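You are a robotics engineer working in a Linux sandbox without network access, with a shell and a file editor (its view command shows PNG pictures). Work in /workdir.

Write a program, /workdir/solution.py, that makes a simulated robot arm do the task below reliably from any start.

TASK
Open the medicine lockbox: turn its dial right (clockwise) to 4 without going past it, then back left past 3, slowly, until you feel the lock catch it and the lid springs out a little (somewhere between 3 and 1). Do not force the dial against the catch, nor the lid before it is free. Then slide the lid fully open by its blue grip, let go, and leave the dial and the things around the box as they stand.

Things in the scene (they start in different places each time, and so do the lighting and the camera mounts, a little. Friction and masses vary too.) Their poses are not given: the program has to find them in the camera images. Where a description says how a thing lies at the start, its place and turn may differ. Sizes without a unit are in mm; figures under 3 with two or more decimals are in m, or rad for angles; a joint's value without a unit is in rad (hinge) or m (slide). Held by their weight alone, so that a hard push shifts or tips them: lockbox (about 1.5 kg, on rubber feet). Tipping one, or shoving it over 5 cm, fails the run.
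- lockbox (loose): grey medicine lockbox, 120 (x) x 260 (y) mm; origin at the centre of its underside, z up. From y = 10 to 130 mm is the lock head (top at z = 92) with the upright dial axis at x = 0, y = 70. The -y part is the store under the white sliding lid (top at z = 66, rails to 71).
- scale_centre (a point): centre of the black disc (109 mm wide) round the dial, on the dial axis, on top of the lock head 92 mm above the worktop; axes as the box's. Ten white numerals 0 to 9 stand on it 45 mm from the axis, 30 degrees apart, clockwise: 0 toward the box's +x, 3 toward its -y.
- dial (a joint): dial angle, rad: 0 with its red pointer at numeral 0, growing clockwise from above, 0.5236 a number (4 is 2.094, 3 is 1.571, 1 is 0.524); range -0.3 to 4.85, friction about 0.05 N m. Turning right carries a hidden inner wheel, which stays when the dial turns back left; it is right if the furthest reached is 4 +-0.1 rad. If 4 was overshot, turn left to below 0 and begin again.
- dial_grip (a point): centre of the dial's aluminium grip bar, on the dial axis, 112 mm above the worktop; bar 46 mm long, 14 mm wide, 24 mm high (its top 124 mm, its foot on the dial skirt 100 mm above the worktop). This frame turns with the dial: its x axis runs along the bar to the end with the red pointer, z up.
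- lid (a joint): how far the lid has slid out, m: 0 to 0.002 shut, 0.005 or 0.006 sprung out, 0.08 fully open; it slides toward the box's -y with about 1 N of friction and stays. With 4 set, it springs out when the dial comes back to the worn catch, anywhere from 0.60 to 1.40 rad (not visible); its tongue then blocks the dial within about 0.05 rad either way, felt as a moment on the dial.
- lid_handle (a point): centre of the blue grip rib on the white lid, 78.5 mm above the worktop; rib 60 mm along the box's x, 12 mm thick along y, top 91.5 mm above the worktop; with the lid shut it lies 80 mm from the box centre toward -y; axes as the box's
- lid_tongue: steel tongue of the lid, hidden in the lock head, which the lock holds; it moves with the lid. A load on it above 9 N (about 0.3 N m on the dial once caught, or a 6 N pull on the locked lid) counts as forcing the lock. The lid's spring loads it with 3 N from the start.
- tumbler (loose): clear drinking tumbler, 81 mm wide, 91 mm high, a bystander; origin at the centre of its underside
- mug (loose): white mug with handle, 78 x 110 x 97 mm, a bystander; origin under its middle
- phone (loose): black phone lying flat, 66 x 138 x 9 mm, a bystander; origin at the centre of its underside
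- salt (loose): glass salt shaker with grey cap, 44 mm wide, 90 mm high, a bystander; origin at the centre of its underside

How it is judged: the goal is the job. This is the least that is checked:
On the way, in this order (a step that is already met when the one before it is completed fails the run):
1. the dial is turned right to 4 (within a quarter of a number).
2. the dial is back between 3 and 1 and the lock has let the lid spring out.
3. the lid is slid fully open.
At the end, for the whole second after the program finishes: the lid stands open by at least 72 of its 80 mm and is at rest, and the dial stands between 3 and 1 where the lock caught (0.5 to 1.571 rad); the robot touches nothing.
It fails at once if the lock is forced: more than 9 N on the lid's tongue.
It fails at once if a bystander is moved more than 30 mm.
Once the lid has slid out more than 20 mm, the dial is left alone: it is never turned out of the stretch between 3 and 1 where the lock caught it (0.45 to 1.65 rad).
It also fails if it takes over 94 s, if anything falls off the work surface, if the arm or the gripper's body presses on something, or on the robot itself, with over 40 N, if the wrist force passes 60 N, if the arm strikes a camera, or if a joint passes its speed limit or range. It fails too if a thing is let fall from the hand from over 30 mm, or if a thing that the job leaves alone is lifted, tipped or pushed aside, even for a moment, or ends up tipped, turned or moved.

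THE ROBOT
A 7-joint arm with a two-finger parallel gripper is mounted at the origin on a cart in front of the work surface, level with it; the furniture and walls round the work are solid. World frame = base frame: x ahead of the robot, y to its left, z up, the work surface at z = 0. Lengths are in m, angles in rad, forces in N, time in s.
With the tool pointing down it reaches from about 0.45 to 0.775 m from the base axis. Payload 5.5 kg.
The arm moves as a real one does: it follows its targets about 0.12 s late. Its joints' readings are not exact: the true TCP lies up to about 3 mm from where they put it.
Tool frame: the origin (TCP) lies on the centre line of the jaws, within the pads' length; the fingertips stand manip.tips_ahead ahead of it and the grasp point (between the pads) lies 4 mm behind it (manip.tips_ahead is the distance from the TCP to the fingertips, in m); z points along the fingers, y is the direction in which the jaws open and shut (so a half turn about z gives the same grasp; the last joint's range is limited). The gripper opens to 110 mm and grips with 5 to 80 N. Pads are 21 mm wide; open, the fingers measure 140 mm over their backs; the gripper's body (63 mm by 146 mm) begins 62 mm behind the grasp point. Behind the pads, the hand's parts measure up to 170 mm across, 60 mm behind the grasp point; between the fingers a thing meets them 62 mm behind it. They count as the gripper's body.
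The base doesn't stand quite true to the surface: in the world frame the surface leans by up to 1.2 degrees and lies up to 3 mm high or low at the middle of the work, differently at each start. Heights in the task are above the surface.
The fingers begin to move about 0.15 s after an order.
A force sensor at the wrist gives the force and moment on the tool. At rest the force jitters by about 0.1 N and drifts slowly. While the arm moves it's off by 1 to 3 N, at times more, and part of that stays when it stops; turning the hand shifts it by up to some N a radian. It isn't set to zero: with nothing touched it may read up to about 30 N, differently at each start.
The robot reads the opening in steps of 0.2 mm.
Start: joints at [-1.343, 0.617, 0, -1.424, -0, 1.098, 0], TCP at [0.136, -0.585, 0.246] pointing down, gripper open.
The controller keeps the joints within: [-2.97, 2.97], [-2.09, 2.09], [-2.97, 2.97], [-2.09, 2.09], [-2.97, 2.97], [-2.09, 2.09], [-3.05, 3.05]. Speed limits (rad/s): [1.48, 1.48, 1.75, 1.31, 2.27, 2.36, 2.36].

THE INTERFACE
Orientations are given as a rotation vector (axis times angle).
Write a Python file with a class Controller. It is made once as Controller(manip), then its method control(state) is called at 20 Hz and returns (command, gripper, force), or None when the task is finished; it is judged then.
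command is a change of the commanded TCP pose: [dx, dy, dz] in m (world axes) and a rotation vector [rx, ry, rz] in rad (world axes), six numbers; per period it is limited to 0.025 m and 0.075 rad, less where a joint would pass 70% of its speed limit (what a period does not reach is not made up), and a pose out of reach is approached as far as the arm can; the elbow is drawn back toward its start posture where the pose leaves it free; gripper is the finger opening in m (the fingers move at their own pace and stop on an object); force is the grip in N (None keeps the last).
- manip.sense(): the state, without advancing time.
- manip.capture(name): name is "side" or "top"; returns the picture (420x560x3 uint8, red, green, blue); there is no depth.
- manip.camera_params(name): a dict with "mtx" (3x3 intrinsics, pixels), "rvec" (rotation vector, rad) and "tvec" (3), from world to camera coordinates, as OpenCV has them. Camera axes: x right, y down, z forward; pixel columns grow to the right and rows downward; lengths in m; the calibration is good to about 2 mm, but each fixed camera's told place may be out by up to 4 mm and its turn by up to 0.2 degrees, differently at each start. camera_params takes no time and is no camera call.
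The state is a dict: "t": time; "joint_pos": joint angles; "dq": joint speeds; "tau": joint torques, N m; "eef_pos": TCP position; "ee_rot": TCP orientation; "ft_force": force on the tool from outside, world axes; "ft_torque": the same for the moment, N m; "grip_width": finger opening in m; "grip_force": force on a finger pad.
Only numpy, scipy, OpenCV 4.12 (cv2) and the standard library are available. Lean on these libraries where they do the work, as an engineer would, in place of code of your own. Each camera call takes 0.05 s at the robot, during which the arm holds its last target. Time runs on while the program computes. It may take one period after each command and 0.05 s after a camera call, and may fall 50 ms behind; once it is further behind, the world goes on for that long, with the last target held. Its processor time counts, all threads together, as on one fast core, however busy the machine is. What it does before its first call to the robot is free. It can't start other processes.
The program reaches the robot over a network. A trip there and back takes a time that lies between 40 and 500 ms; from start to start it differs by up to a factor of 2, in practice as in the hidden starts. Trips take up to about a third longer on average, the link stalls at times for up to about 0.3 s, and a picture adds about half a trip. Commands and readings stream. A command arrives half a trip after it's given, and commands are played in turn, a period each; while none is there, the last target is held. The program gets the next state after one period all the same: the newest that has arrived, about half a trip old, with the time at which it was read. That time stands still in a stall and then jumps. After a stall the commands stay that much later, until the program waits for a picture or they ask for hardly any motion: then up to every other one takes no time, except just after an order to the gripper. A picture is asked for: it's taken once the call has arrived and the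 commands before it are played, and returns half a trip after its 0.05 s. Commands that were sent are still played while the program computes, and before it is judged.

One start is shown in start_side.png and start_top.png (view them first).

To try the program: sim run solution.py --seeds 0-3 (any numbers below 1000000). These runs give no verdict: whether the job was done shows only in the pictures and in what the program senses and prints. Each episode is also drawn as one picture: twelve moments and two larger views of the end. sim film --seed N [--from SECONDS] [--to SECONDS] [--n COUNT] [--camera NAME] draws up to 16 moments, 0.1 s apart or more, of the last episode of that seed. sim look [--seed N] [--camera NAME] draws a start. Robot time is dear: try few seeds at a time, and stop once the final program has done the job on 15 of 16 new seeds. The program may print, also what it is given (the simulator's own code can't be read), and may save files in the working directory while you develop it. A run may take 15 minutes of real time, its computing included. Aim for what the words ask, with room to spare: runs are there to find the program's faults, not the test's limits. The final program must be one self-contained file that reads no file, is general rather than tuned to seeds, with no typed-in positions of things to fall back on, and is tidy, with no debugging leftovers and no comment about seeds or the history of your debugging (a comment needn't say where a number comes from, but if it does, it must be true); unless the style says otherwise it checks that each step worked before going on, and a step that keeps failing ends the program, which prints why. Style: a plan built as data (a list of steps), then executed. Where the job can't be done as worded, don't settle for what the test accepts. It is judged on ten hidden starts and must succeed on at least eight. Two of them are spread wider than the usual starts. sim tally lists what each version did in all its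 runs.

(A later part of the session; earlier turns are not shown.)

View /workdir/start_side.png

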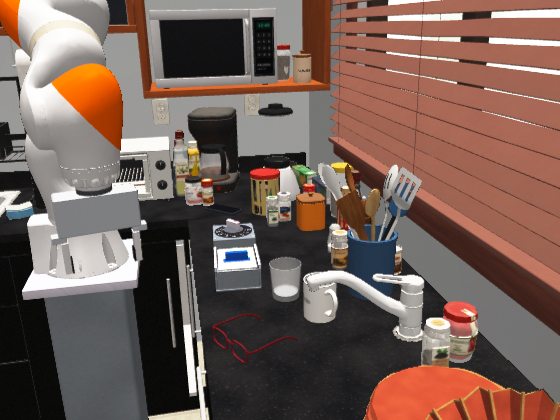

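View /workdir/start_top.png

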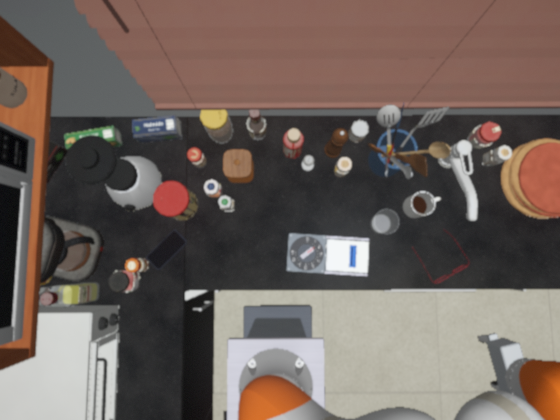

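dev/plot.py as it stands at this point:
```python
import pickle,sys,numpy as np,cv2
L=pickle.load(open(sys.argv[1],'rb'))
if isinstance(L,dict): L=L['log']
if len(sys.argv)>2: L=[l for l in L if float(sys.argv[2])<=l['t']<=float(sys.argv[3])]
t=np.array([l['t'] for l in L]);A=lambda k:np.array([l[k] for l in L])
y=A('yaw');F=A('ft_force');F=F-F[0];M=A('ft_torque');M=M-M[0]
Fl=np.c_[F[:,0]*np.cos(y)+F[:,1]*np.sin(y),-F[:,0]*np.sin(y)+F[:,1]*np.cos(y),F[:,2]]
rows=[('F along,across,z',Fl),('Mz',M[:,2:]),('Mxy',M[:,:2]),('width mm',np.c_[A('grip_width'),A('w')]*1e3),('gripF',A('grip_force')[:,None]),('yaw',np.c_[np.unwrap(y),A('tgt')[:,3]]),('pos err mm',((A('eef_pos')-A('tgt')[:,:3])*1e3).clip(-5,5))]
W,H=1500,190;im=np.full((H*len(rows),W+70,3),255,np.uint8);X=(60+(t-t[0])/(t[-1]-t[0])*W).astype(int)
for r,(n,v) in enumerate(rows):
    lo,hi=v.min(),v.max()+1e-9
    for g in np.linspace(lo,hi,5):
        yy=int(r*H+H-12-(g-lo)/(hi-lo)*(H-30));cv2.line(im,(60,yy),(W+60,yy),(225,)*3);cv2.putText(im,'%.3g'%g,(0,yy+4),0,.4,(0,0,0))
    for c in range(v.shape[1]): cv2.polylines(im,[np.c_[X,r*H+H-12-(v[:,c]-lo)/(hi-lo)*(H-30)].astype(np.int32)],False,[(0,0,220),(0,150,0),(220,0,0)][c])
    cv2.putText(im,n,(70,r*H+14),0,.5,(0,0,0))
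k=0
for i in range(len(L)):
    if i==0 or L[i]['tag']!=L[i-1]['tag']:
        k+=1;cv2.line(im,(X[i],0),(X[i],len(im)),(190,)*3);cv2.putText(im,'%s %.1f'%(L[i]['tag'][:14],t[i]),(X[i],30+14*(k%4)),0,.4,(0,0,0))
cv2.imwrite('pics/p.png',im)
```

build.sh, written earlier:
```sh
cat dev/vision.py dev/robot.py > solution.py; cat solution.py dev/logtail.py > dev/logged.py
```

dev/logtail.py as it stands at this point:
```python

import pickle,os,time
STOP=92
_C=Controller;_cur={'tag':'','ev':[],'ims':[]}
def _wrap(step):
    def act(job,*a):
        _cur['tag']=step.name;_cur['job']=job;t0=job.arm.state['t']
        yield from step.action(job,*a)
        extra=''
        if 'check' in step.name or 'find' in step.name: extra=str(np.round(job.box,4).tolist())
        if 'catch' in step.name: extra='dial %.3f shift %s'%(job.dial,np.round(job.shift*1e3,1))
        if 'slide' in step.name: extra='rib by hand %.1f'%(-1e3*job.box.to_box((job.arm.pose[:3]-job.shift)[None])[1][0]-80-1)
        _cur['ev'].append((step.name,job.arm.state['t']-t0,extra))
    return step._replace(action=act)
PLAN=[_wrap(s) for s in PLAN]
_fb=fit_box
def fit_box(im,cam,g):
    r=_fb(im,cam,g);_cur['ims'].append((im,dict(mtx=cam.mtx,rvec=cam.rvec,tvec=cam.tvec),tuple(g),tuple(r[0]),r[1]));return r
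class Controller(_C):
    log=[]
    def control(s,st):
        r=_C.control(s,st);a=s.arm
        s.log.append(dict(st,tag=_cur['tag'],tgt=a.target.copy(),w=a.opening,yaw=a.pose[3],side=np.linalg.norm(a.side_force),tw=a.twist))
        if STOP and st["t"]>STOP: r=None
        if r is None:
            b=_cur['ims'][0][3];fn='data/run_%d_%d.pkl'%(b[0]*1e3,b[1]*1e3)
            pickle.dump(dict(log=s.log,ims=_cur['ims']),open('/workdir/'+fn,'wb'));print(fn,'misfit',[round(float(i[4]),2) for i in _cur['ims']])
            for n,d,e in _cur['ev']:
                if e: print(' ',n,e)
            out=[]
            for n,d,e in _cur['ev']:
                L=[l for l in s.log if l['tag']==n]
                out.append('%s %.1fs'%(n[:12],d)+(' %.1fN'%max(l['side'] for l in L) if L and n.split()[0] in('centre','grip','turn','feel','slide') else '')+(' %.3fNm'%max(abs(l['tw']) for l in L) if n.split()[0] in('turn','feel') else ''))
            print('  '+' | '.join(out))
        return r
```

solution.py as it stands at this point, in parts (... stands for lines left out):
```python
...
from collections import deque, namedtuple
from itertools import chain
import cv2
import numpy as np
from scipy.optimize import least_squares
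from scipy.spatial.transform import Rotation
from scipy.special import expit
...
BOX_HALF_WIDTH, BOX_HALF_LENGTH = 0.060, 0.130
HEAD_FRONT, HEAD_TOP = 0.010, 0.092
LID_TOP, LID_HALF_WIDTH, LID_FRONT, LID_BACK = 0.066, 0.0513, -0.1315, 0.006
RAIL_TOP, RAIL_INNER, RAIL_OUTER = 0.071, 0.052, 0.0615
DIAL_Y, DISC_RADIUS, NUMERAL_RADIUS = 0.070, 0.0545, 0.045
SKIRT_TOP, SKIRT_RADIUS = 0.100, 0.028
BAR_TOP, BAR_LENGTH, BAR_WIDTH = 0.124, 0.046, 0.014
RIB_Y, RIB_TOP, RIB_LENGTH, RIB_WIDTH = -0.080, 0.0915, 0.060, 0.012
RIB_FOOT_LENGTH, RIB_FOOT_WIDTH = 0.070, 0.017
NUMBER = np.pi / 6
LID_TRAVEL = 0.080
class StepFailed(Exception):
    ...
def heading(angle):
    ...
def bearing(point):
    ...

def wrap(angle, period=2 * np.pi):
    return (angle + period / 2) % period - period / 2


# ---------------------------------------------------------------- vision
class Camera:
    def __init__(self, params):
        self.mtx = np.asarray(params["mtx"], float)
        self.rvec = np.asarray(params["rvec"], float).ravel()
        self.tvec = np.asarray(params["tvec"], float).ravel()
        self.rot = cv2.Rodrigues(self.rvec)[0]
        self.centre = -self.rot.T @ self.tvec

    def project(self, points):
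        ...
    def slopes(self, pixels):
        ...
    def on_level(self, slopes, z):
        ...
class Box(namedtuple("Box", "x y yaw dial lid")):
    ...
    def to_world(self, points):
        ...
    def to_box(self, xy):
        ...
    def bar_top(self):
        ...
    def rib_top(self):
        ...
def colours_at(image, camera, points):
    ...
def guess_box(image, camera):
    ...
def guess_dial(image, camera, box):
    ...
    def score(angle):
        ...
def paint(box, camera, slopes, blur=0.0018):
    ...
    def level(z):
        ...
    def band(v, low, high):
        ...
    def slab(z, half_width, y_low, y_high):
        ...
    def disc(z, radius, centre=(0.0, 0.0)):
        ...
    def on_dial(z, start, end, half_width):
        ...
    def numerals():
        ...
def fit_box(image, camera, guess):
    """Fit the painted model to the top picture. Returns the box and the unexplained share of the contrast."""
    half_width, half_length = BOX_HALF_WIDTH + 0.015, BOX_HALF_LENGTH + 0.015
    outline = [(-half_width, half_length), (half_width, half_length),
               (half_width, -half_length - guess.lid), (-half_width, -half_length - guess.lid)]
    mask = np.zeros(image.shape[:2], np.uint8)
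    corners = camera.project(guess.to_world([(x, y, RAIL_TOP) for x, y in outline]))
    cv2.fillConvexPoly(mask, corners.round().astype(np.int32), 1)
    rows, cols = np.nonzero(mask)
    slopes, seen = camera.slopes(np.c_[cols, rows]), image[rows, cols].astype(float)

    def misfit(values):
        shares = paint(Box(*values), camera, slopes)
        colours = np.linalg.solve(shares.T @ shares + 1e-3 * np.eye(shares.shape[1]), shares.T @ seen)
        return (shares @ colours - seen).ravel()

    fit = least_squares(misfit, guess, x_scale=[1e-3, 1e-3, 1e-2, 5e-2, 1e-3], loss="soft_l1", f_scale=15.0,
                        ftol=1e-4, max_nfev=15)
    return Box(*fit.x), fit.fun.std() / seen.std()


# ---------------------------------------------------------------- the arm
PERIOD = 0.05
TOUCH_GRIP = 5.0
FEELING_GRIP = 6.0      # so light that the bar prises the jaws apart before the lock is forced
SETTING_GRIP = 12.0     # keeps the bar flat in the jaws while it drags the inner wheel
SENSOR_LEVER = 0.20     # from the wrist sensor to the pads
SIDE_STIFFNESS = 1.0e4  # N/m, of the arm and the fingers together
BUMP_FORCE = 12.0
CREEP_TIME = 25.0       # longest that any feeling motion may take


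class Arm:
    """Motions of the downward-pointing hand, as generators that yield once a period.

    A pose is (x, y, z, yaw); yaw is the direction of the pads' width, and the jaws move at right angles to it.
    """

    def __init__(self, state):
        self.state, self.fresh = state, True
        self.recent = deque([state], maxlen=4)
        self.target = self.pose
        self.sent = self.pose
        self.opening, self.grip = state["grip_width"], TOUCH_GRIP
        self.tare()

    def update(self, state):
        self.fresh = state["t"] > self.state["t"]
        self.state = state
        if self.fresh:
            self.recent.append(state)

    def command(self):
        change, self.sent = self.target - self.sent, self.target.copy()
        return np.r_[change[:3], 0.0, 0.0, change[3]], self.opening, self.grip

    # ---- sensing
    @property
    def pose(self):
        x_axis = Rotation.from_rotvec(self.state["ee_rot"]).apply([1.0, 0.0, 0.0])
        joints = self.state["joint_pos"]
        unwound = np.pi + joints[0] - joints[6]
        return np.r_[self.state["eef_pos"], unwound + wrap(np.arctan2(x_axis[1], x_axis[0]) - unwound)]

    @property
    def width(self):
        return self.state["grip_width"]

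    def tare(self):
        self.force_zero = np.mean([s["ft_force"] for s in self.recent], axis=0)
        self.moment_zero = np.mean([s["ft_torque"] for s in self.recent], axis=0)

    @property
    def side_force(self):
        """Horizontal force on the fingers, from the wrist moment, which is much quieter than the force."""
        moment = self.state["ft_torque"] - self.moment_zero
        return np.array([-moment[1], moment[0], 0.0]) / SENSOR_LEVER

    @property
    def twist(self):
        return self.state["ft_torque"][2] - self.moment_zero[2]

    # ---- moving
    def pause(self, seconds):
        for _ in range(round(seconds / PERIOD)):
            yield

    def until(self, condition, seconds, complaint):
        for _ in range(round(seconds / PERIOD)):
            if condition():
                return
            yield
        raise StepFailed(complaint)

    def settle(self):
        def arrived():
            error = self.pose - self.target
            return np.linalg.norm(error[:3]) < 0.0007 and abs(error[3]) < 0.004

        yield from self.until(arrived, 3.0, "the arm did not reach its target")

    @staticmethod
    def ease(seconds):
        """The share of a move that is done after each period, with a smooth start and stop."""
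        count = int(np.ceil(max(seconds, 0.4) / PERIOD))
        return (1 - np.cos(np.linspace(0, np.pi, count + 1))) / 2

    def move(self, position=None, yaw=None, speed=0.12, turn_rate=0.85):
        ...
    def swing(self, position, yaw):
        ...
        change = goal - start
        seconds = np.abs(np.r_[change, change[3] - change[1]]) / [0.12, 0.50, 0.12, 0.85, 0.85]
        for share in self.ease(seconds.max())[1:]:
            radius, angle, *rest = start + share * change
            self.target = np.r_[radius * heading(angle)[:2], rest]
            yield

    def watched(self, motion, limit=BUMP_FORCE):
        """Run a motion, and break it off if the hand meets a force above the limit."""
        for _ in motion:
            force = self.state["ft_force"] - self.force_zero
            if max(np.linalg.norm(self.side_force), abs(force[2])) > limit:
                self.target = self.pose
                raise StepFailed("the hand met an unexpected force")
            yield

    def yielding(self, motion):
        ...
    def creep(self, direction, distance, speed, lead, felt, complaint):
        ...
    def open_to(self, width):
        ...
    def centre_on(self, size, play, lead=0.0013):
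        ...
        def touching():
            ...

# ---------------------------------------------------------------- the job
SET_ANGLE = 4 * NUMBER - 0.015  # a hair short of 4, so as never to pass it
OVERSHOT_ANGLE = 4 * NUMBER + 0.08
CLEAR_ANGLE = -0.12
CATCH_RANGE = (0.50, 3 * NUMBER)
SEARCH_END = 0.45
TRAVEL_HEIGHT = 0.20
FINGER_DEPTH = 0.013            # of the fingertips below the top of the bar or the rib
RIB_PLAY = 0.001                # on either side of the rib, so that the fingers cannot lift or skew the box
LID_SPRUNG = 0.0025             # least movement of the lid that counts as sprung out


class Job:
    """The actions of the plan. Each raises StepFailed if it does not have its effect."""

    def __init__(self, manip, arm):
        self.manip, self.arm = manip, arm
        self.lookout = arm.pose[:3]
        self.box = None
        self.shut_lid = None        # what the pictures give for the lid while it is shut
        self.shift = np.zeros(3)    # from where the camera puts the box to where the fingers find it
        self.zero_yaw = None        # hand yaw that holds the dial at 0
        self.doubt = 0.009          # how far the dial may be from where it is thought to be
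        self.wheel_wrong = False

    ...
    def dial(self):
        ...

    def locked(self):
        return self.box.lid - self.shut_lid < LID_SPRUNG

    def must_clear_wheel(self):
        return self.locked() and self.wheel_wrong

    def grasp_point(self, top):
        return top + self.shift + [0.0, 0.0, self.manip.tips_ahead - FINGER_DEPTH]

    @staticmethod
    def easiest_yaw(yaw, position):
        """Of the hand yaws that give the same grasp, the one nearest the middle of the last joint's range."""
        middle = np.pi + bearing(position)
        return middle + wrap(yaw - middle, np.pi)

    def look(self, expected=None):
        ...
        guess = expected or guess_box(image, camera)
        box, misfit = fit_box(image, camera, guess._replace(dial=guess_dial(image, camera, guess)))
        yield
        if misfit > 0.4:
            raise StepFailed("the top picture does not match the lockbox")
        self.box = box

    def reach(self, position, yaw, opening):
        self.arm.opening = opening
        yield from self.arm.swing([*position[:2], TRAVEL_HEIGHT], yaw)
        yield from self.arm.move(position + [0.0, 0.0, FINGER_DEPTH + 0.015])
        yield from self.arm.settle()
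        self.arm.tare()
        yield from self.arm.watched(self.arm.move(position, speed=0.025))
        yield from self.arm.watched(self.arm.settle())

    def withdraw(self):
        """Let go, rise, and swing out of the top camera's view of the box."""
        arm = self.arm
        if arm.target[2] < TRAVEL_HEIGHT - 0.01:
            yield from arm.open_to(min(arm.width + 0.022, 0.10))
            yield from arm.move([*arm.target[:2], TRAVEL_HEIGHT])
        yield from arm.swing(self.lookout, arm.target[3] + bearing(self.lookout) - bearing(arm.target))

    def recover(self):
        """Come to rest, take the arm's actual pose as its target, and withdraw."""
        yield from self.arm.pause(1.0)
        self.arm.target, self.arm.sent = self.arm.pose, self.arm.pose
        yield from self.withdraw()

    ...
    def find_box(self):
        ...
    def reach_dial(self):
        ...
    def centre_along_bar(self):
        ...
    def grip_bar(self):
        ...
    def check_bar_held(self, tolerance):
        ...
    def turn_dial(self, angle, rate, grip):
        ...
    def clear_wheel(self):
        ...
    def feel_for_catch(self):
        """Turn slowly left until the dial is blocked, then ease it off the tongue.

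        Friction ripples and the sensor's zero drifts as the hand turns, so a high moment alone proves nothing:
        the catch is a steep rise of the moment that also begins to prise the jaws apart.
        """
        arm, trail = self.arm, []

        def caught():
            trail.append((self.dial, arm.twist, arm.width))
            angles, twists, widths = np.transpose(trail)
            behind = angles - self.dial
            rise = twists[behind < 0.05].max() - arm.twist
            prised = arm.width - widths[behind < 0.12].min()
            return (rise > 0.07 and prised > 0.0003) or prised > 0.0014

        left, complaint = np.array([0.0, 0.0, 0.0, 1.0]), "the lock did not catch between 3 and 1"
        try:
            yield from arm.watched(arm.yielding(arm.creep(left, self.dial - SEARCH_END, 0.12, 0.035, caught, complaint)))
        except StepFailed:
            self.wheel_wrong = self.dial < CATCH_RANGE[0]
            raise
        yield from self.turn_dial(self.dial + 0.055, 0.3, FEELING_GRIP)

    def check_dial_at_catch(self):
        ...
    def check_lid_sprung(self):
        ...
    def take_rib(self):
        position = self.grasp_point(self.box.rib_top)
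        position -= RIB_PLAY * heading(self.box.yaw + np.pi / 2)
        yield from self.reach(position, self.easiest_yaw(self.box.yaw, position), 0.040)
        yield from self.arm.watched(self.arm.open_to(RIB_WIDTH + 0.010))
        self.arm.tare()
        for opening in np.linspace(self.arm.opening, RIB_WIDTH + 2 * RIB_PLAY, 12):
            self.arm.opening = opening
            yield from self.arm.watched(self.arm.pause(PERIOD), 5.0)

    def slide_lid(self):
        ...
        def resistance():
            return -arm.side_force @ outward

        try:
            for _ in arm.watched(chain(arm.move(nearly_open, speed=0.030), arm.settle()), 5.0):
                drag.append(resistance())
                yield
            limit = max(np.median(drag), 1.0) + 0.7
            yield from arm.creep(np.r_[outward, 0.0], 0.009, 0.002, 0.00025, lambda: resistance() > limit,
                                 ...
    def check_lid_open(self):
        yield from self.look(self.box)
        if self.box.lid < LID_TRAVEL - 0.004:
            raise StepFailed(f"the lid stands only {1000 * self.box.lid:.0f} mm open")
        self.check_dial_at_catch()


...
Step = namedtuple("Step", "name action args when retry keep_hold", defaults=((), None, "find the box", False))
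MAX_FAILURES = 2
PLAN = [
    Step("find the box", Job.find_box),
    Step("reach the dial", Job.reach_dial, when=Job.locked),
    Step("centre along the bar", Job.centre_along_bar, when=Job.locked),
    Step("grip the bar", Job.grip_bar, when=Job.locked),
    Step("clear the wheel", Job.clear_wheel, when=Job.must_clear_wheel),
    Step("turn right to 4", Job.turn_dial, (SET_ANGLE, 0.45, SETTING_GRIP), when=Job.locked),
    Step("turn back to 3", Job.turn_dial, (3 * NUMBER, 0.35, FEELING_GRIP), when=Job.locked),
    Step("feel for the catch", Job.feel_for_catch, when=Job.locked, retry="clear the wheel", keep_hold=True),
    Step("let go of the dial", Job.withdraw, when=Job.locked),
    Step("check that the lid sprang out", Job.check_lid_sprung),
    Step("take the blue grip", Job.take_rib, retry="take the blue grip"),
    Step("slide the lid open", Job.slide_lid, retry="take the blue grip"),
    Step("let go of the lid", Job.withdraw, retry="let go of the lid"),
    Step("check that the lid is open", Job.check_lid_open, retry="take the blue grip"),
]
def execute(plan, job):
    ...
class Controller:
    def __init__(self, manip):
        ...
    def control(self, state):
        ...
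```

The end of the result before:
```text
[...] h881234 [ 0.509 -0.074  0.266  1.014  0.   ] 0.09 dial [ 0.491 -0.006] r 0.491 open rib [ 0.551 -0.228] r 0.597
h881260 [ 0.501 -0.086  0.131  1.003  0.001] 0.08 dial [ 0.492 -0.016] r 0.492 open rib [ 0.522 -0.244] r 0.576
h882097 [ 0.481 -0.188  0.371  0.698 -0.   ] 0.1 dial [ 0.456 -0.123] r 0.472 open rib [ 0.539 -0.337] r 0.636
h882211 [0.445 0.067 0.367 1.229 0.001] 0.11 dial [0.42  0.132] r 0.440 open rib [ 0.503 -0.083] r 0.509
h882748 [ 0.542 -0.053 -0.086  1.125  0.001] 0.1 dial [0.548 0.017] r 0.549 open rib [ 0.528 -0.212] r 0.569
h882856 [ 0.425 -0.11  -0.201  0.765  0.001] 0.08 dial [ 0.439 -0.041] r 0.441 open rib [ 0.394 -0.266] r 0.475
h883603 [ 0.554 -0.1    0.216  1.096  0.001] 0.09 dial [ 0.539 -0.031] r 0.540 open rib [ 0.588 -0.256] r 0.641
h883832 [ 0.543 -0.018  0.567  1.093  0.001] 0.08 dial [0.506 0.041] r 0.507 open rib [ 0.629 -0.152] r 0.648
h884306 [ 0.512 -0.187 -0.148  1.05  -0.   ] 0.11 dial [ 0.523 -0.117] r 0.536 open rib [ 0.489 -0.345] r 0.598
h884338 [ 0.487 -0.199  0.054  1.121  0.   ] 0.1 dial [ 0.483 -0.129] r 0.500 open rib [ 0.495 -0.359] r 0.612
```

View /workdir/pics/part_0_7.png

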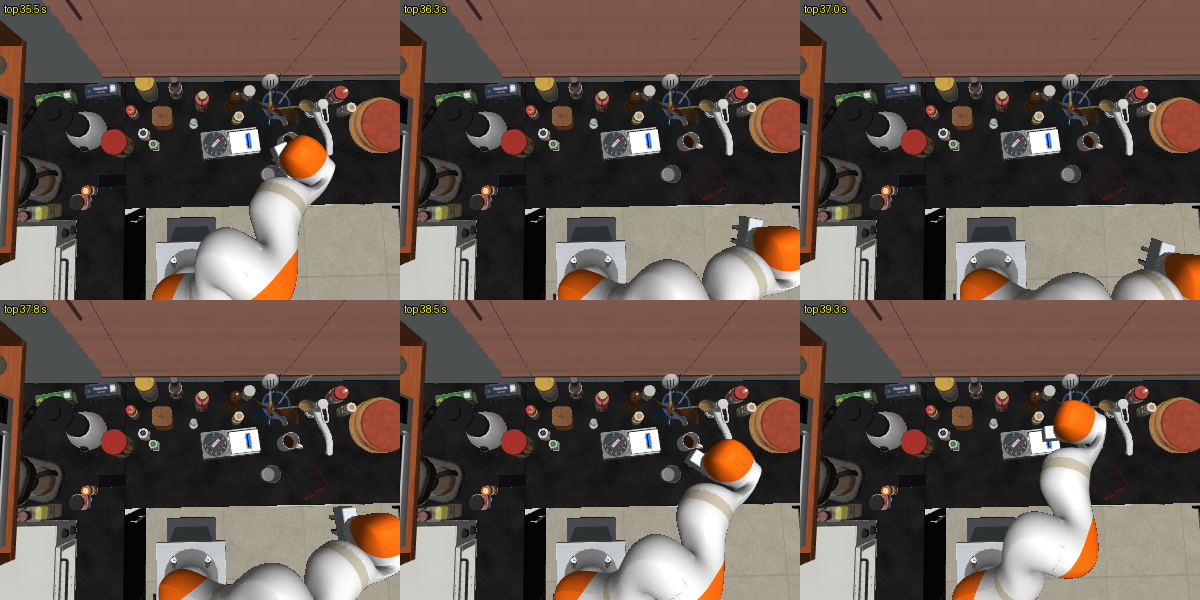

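```bash
cd /workdir; python3 - <<'E'
s=open('dev/robot.py').read()
def rep(a,b):
    global s
    assert s.count(a)==1,a
    s=s.replace(a,b)
def between(a,b,new):
    global s
    i=s.index(a);j=s.index(b,i);s=s[:i]+new+s[j:]
rep("FEELING_GRIP = 6.0 ","FEELING_GRIP = 5.5 ")
rep("SIDE_STIFFNESS =","WRIST_LEVER = 0.276     # from the wrist's centre to the TCP\nSIDE_STIFFNESS =")
between("class Arm:","    def __init__",'''def orientation(pose):
    return Rotation.from_euler("ZYX", [pose[3], -pose[4], np.pi])


def finger_axis(pose):
    return orientation(pose).apply([0.0, 0.0, 1.0])


class Arm:
    """Motions of the hand, as generators that yield once a period.

    A pose is (x, y, z, yaw, lean). Yaw is the direction of the pads' width, and the jaws move at right angles
    to it; lean tips the fingers from straight down toward that direction.
    """

''')
between("        change, self.sent =","    # ---- sensing",'''        turn = (orientation(self.target) * orientation(self.sent).inv()).as_rotvec()
        shift, self.sent = self.target[:3] - self.sent[:3], self.target.copy()
        return np.r_[shift, turn], self.opening, self.grip

''')
rep("unwound + wrap(np.arctan2(x_axis[1], x_axis[0]) - unwound)]","unwound + wrap(bearing(x_axis) - unwound), np.arcsin(x_axis[2])]")
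rep('''"""Horizontal force on the fingers,''','''"""Force across the fingers,''')
rep("return np.array([-moment[1], moment[0], 0.0]) / SENSOR_LEVER","return np.cross(moment, finger_axis(self.target)) / SENSOR_LEVER")
rep("abs(error[3]) < 0.004","np.linalg.norm(error[3:]) < 0.004")
between("    def move(","    def watched(",'''    def move(self, position=None, yaw=None, lean=None, speed=0.12, turn_rate=0.85):
        """Straight move at the given mean speeds; what is not given stays as it is."""
        given, now = (position, yaw, lean), (self.target[:3], *self.target[3:])
        change = np.hstack([old if new is None else new for new, old in zip(given, now)]) - self.target
        seconds = max(np.linalg.norm(change[:3]) / speed, abs(change[3]) / turn_rate, abs(change[4]) / 0.25)
        for share in np.diff(self.ease(seconds)):
            self.target = self.target + share * change
            yield

    def swing(self, position, yaw):
        """Long move of the upright hand on an arc round the base."""

        def polar(pose):
            return np.r_[np.hypot(*pose[:2]), bearing(pose), pose[2:4]]

        start = polar(self.target)
        change = polar(np.r_[position, yaw]) - start
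        seconds = np.abs(np.r_[change, change[3] - change[1]]) / [0.12, 0.50, 0.12, 0.85, 0.85]
        for share in self.ease(seconds.max())[1:]:
            radius, angle, *rest = start + share * change
            self.target = np.r_[radius * heading(angle)[:2], rest, 0.0]
            yield

''')
rep("TRAVEL_HEIGHT = 0.20\n",'''TRAVEL_HEIGHT = 0.20
TRAVEL_RADIUS = 0.50            # the back of the worktop is crowded with tall things: swing close to the base,
WRIST_RADIUS = 0.55             # and at the lid lean the hand to keep the wrist about this close
MAX_LEAN = 0.45
HOVER = 0.030                   # from a grasp back along the fingers to where they are clear of the box
PAD_WIDTH = 0.021
''')
rep("self.lookout = arm.pose[:3]","self.lookout = self.staging_point(arm.pose)")
between("    def grasp_point(","    @staticmethod",'''    def grasp_point(self, top, lean=0.0):
        """TCP position that puts the lowest edge of the fingers FINGER_DEPTH below the given top."""
        overhang = self.manip.tips_ahead * np.cos(lean) + PAD_WIDTH / 2 * abs(np.sin(lean))
        return top + self.shift + [0.0, 0.0, overhang - FINGER_DEPTH]

    @staticmethod
    def staging_point(position):
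        """Where a swing to or from the position ends or begins."""
        return min(np.hypot(*position[:2]), TRAVEL_RADIUS) * heading(bearing(position)) + [0.0, 0.0, TRAVEL_HEIGHT]

    @staticmethod
    def least_lean(position, yaw):
        """The smallest lean that brings the wrist within WRIST_RADIUS of the base, or nearest to that."""

        def excess(lean):
            wrist = position - WRIST_LEVER * np.sin(lean) * heading(yaw)
            return max(np.hypot(*wrist[:2]) - WRIST_RADIUS, 0.0), abs(lean)

        return min(np.linspace(-MAX_LEAN, MAX_LEAN, 19), key=excess)

''')
between("    def reach(","    def recover(",'''    def reach(self, position, yaw, opening, lean=0.0):
        arm = self.arm
        arm.opening = opening
        yield from arm.swing(self.staging_point(position), yaw)
        yield from arm.move(position - HOVER * finger_axis(np.r_[position, yaw, lean]), lean=lean)
        yield from arm.settle()
        arm.tare()
        yield from arm.watched(chain(arm.move(position, speed=0.028), arm.settle()))

    def withdraw(self):
        """Let go, back away, and swing out of the top camera's view of the box."""
        arm = self.arm
        if arm.target[2] < TRAVEL_HEIGHT - 0.005:
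            yield from arm.open_to(min(arm.width + 0.022, 0.10))
            yield from arm.move(arm.target[:3] - HOVER * finger_axis(arm.target), speed=0.06)
        yield from arm.move(self.staging_point(arm.target), lean=0.0)
        yield from arm.swing(self.lookout, arm.target[3] + bearing(self.lookout) - bearing(arm.target))

''')
rep("behind < 0.05]","behind < 0.04]")
rep("(rise > 0.07 and prised > 0.0003)","(rise > 0.06 and prised > 0.0001)")
rep('''        left, complaint = np.array([0.0, 0.0, 0.0, 1.0]), "the lock did not catch between 3 and 1"
''','''        search = arm.creep(np.array([0.0, 0.0, 0.0, 1.0, 0.0]), self.dial - SEARCH_END, 0.12, 0.028, caught,
                           "the lock did not catch between 3 and 1")
''')
rep("arm.yielding(arm.creep(left, self.dial - SEARCH_END, 0.12, 0.035, caught, complaint)))","arm.yielding(search))")
rep("self.dial + 0.055","self.dial + 0.05")
between("        position = self.grasp_point(self.box.rib_top)","        yield from self.arm.watched(self.arm.open_to(RIB",'''        rib = self.box.rib_top - RIB_PLAY * heading(self.box.yaw + np.pi / 2)
        yaw = self.easiest_yaw(self.box.yaw, rib)
        lean = self.least_lean(self.box._replace(lid=LID_TRAVEL).rib_top, yaw)
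        yield from self.reach(self.grasp_point(rib, lean), yaw, 0.040, lean)
''')
rep("np.r_[outward, 0.0]","np.r_[outward, 0.0, 0.0]")
rep("LID_TRAVEL - 0.004","LID_TRAVEL - 0.005")
open('dev/robot.py','w').write(s)
s=open('dev/logtail.py').read()
rep("            out=[]\n","""            F=[l for l in s.log if l['tag']=='feel for the catch'];Z=[l for l in s.log if l['tag']=='turn right to 4']
            if F:
                i=int(np.argmax([l['yaw'] for l in F]));pl=[l['tw'] for l in F if .07<F[i]['yaw']-l['yaw']<.11]
                print('  catch dM %.3f pry %.1f; max dial %.3f width %.1f; lean %.2f'%(np.median(pl)-min(l['tw'] for l in F[max(i-12,0):]),1e3*max(l['grip_width'] for l in F)-14,_cur['job'].zero_yaw-min(l['yaw'] for l in s.log if l['tag'].startswith('turn')),Z[-1]['grip_width']*1e3,min(l['tgt'][4] for l in s.log)))
            out=[]
""")
rep(""" if n.split()[0] in('turn','feel') else '')""",""" if 0 else '')""")
open('dev/logtail.py','w').write(s)
E
rm data/run*; sh dev/build.sh; sim run dev/logged.py --seeds 6-7
```

```text
seed 6: ran (59.26 s, 0.3 s of it while the program computed)
  peaks (forces smoothed over 0.04 s; joint_speed as a share of its limit): {'wrist_N': 5.95, 'joint_speed': 0.49}
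  printed:
    Done: lid 80.0 mm open, dial at 2.44
    data/run_597_-154.pkl misfit [0.09, 0.11, 0.26]
      find the box [0.5973, -0.1547, -0.2558, 0.7284, 0.0009]
      feel for the catch dial 1.259 shift [2.4 0.9 0. ]
      check that the lid sprang out [0.5972, -0.1546, -0.2556, 1.2743, 0.0072]
      slide the lid open rib by hand 80.7
      check that the lid is open [0.5972, -0.1549, -0.2543, 1.2762, 0.08]
      catch dM 0.103 pry 0.4; max dial 2.079 width 14.1; lean -0.35
      find the box 0.3s | reach the di 5.3s | centre along 10.1s 3.4N | grip the bar 7.9s 3.0N | turn right t 3.3s 1.6N | turn back to 1.7s 1.1N | feel for the 4.1s 1.4N | let go of th 4.6s | check that t 0.5s | take the blu 6.9s | slide the li 9.0s 1.6N | let go of th 4.1s | check that t 0.3s
seed 7: ran (61.36 s, 0.31 s of it while the program computed)
  peaks (forces smoothed over 0.04 s; joint_speed as a share of its limit): {'wrist_N': 6.27, 'joint_speed': 0.49}
  printed:
    Done: lid 78.5 mm open, dial at 1.68
    data/run_597_-187.pkl misfit [0.09, 0.1, 0.21]
      find the box [0.5973, -0.1871, 0.1042, 0.932, -0.0004]
      feel for the catch dial 0.863 shift [3.  0.7 0. ]
      check that the lid sprang out [0.5973, -0.1871, 0.1043, 0.8797, 0.0057]
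      slide the lid open rib by hand 80.4
      check that the lid is open [0.5974, -0.1872, 0.1042, 0.8797, 0.0785]
      catch dM 0.127 pry 0.4; max dial 2.079 width 13.9; lean -0.45
      find the box 0.3s | reach the di 5.1s | centre along 8.3s 3.7N | grip the bar 8.2s 3.5N | turn right t 2.8s 1.6N | turn back to 1.8s 1.7N | feel for the 7.8s 1.2N | let go of th 4.2s | check that t 0.4s | take the blu 7.0s | slide the li 9.4s 1.7N | let go of th 4.5s | check that t 0.4s
seed 6 drawn, picture: /workdir/pics/film_54_6.png
seed 7 drawn, picture: /workdir/pics/film_54_7.png
2 run
```

View /workdir/pics/film_54_7.png

```bash
cd /workdir; python3 dev/plot.py data/run_597_-187.pkl; sim film --seed 7 --from 42 --to 59 --n 6 --camera side
```

View /workdir/pics/p.png

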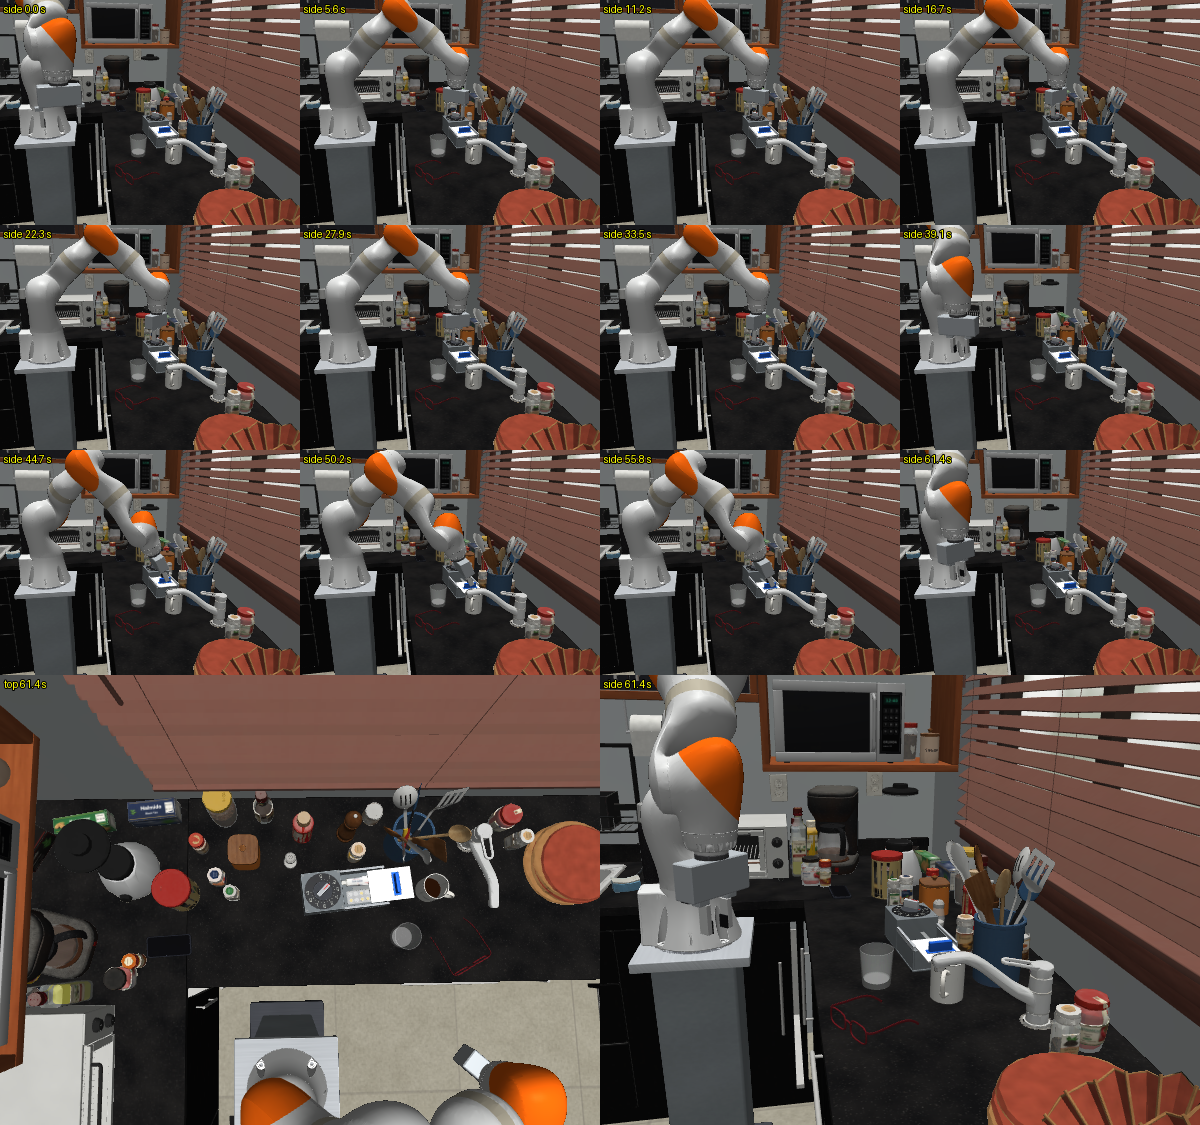

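```text
picture: /workdir/pics/part_1_7.png
```

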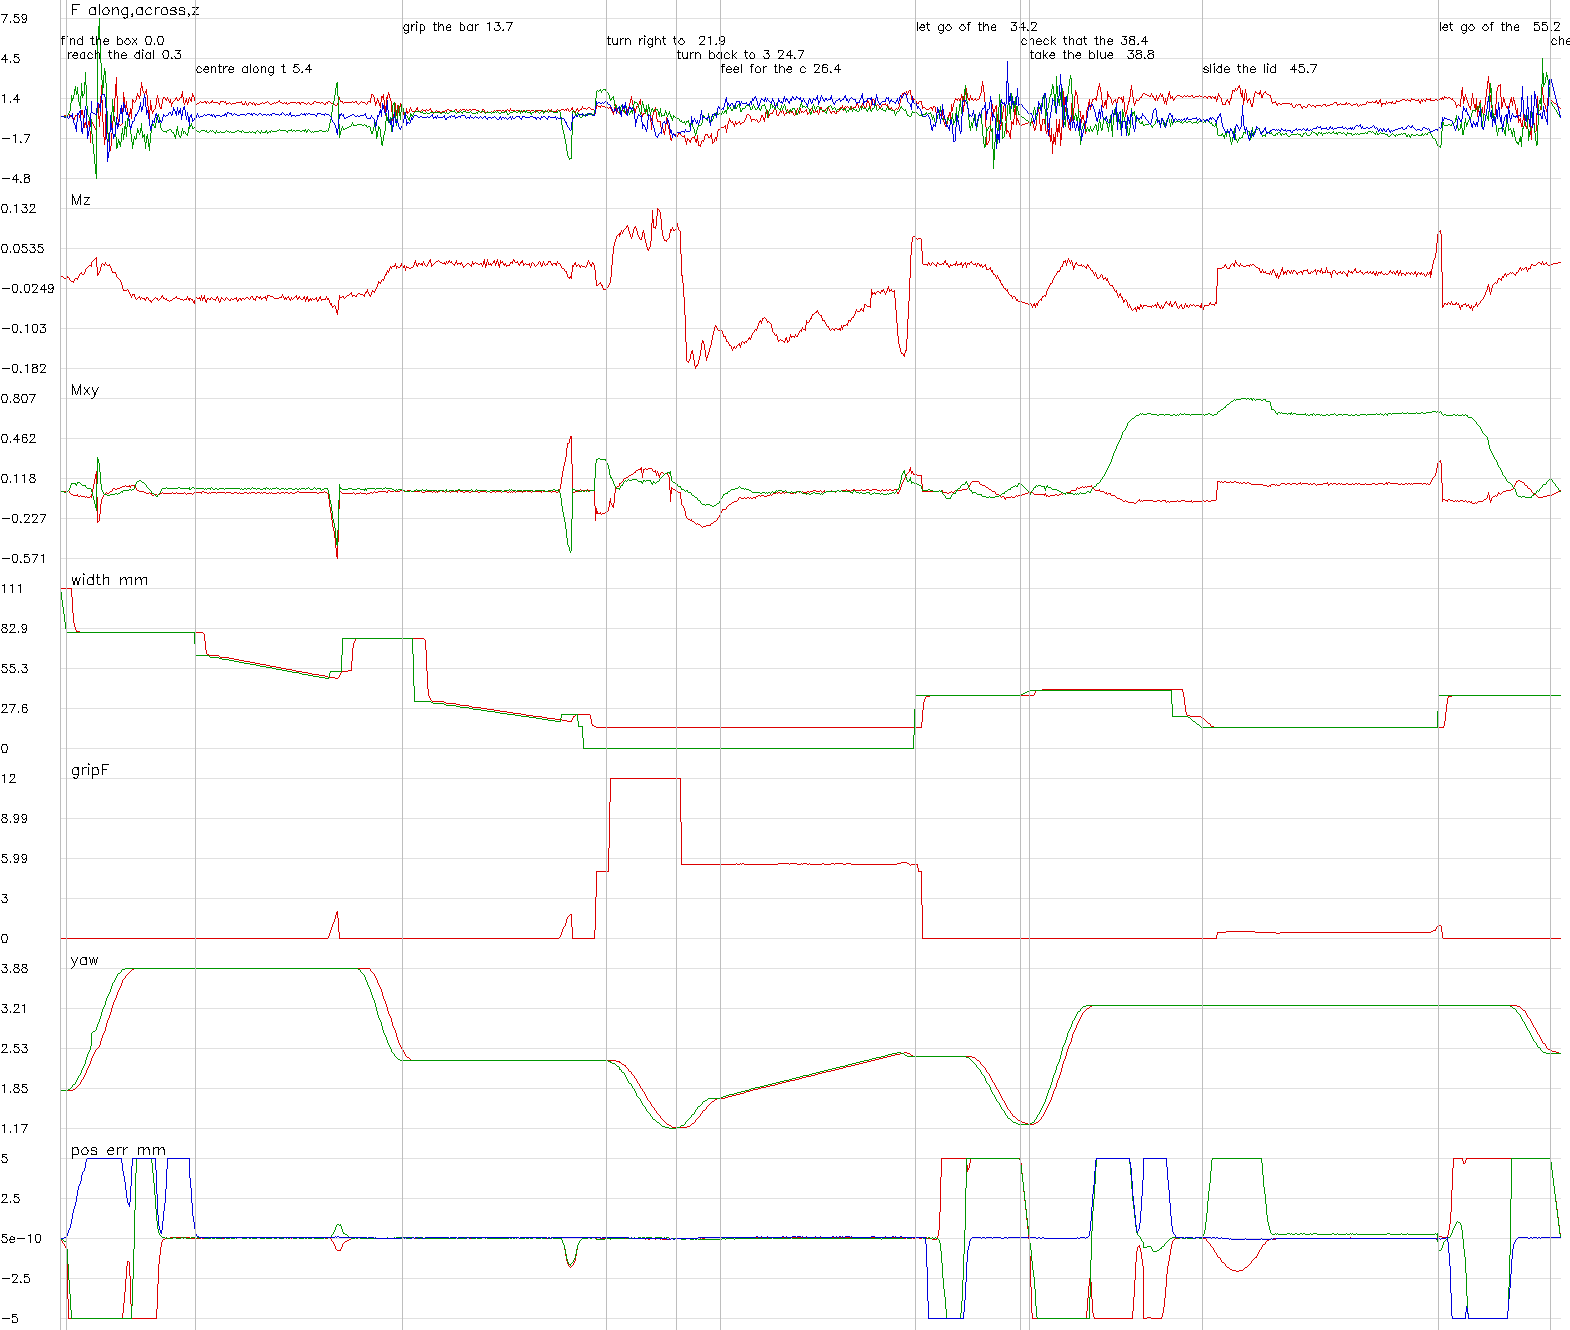

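```bash
cd /workdir; for s in 101 105 116 119; do sim run dev/logged.py --seeds $s | grep -v -e drawn -e '1 run'; done
cp dev/logged.py dev/fault.py; cat >> dev/fault.py <<'E'
_n=[0]
def _over(job,a,r,g):
    _n[0]+=1;_cur['tag']='turn right to 4'
    yield from Job.turn_dial(job,a+(.25 if _n[0]==1 else 0),r,g)
PLAN[5]=PLAN[5]._replace(action=_over)
E
sim run dev/fault.py --seeds 3
```

```text
seed 101: ran (56.98 s, 0.33 s of it while the program computed)
  peaks (forces smoothed over 0.04 s; joint_speed as a share of its limit): {'wrist_N': 5.25, 'joint_speed': 0.46}
  printed:
    Done: lid 79.9 mm open, dial at 1.68
    data/run_468_-140.pkl misfit [0.08, 0.09, 0.14]
      find the box [0.469, -0.1407, 0.1914, 0.7803, 0.0006]
      feel for the catch dial 0.880 shift [2.1 1.1 0. ]
      check that the lid sprang out [0.4689, -0.1407, 0.1915, 0.8831, 0.0066]
      slide the lid open rib by hand 81.1
      check that the lid is open [0.469, -0.1408, 0.1909, 0.8818, 0.0799]
      catch dM 0.085 pry 0.4; max dial 2.079 width 13.9; lean -0.20
      find the box 0.3s | reach the di 4.9s | centre along 9.1s 4.7N | grip the bar 6.7s 5.1N | turn right t 3.0s 1.0N | turn back to 1.7s 2.0N | feel for the 8.2s 1.3N | let go of th 3.8s | check that t 0.3s | take the blu 5.8s | slide the li 7.7s 1.8N | let go of th 3.6s | check that t 0.5s
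seed 105: ran (51.47 s, 0.28 s of it while the program computed)
  peaks (forces smoothed over 0.04 s; joint_speed as a share of its limit): {'wrist_N': 3.45, 'joint_speed': 0.47}
  printed:
    Done: lid 80.6 mm open, dial at 1.80
    data/run_461_-212.pkl misfit [0.08, 0.09, 0.36]
      find the box [0.461, -0.2124, -0.547, 1.1041, 0.0012]
      feel for the catch dial 0.924 shift [-0.7 -4.5  0. ]
      check that the lid sprang out [0.4611, -0.2124, -0.5473, 0.9431, 0.0072]
      slide the lid open rib by hand 80.8
      check that the lid is open [0.4609, -0.2124, -0.5475, 0.9417, 0.0806]
      catch dM 0.142 pry 0.4; max dial 2.079 width 14.2; lean -0.00
      find the box 0.2s | reach the di 4.1s | centre along 5.8s 3.4N | grip the bar 9.2s 2.9N | turn right t 2.4s 2.6N | turn back to 1.8s 1.8N | feel for the 6.6s 1.8N | let go of th 3.5s | check that t 0.3s | take the blu 5.5s | slide the li 7.5s 1.6N | let go of th 2.9s | check that t 0.3s
seed 116: ran (57.59 s, 0.29 s of it while the program computed)
  peaks (forces smoothed over 0.04 s; joint_speed as a share of its limit): {'wrist_N': 4.87, 'joint_speed': 0.48}
  printed:
    Done: lid 78.8 mm open, dial at 1.76
    data/run_511_-219.pkl misfit [0.11, 0.13, 0.27]
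      find the box [0.511, -0.2199, -0.3742, 1.008, 0.0001]
      feel for the catch dial 0.909 shift [ 3.  -3.7  0. ]
      check that the lid sprang out [0.5109, -0.2199, -0.3733, 0.9187, 0.0054]
      slide the lid open rib by hand 80.6
      check that the lid is open [0.5108, -0.22, -0.372, 0.9197, 0.0788]
      catch dM 0.145 pry 0.4; max dial 2.079 width 13.9; lean -0.15
      find the box 0.3s | reach the di 4.4s | centre along 7.4s 3.9N | grip the bar 8.4s 4.3N | turn right t 2.7s 1.4N | turn back to 1.8s 1.5N | feel for the 9.3s 1.0N | let go of th 4.0s | check that t 0.5s | take the blu 5.7s | slide the li 8.2s 1.7N | let go of th 3.3s | check that t 0.3s
seed 119: ran (58.39 s, 0.23 s of it while the program computed)
  peaks (forces smoothed over 0.04 s; joint_speed as a share of its limit): {'wrist_N': 5.86, 'joint_speed': 0.45}
  printed:
    Done: lid 80.5 mm open, dial at 2.08
    data/run_428_76.pkl misfit [0.1, 0.1, 0.21]
      find the box [0.4288, 0.0764, 0.3281, 0.9653, 0.0018]
      feel for the catch dial 1.095 shift [ 1.1 -4.3  0. ]
      check that the lid sprang out [0.4288, 0.0764, 0.3282, 1.0885, 0.0072]
      slide the lid open rib by hand 80.7
      check that the lid is open [0.429, 0.0761, 0.3277, 1.0879, 0.0805]
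      catch dM 0.123 pry 0.4; max dial 2.079 width 13.9; lean -0.00
      find the box 0.3s | reach the di 5.5s | centre along 7.5s 3.8N | grip the bar 7.1s 4.3N | turn right t 2.9s 2.1N | turn back to 1.9s 1.9N | feel for the 7.0s 1.3N | let go of th 4.8s | check that t 0.3s | take the blu 6.8s | slide the li 8.5s 1.6N | let go of th 4.1s | check that t 0.4s
seed 3: ran (82.9 s, 0.33 s of it while the program computed)
  peaks (forces smoothed over 0.04 s; joint_speed as a share of its limit): {'wrist_N': 4.21, 'joint_speed': 0.47}
  printed:
    Trying again: 'feel for the catch' failed: the lock did not catch between 3 and 1
    Done: lid 79.0 mm open, dial at 1.79
    data/run_513_-119.pkl misfit [0.1, 0.1, 0.17]
      find the box [0.5137, -0.1195, 0.0402, 0.959, 0.0001]
      feel for the catch dial 0.930 shift [1.8 4.2 0. ]
      check that the lid sprang out [0.5137, -0.1195, 0.0405, 0.9371, 0.0058]
      slide the lid open rib by hand 80.7
      check that the lid is open [0.5138, -0.1196, 0.0398, 0.9348, 0.079]
      catch dM 0.091 pry 0.4; max dial 2.329 width 13.9; lean -0.20
      find the box 0.3s | reach the di 4.4s | centre along 6.7s 4.1N | grip the bar 5.5s 2.8N | turn back to 2.5s 1.7N | clear the wh 1.8s | turn back to 1.8s 1.7N | feel for the 10.5s 0.8N | let go of th 4.1s | check that t 0.5s | take the blu 5.9s | slide the li 9.5s 1.6N | let go of th 3.8s | check that t 0.3s
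seed 3 drawn, picture: /workdir/pics/film_59_3.png
1 run
```

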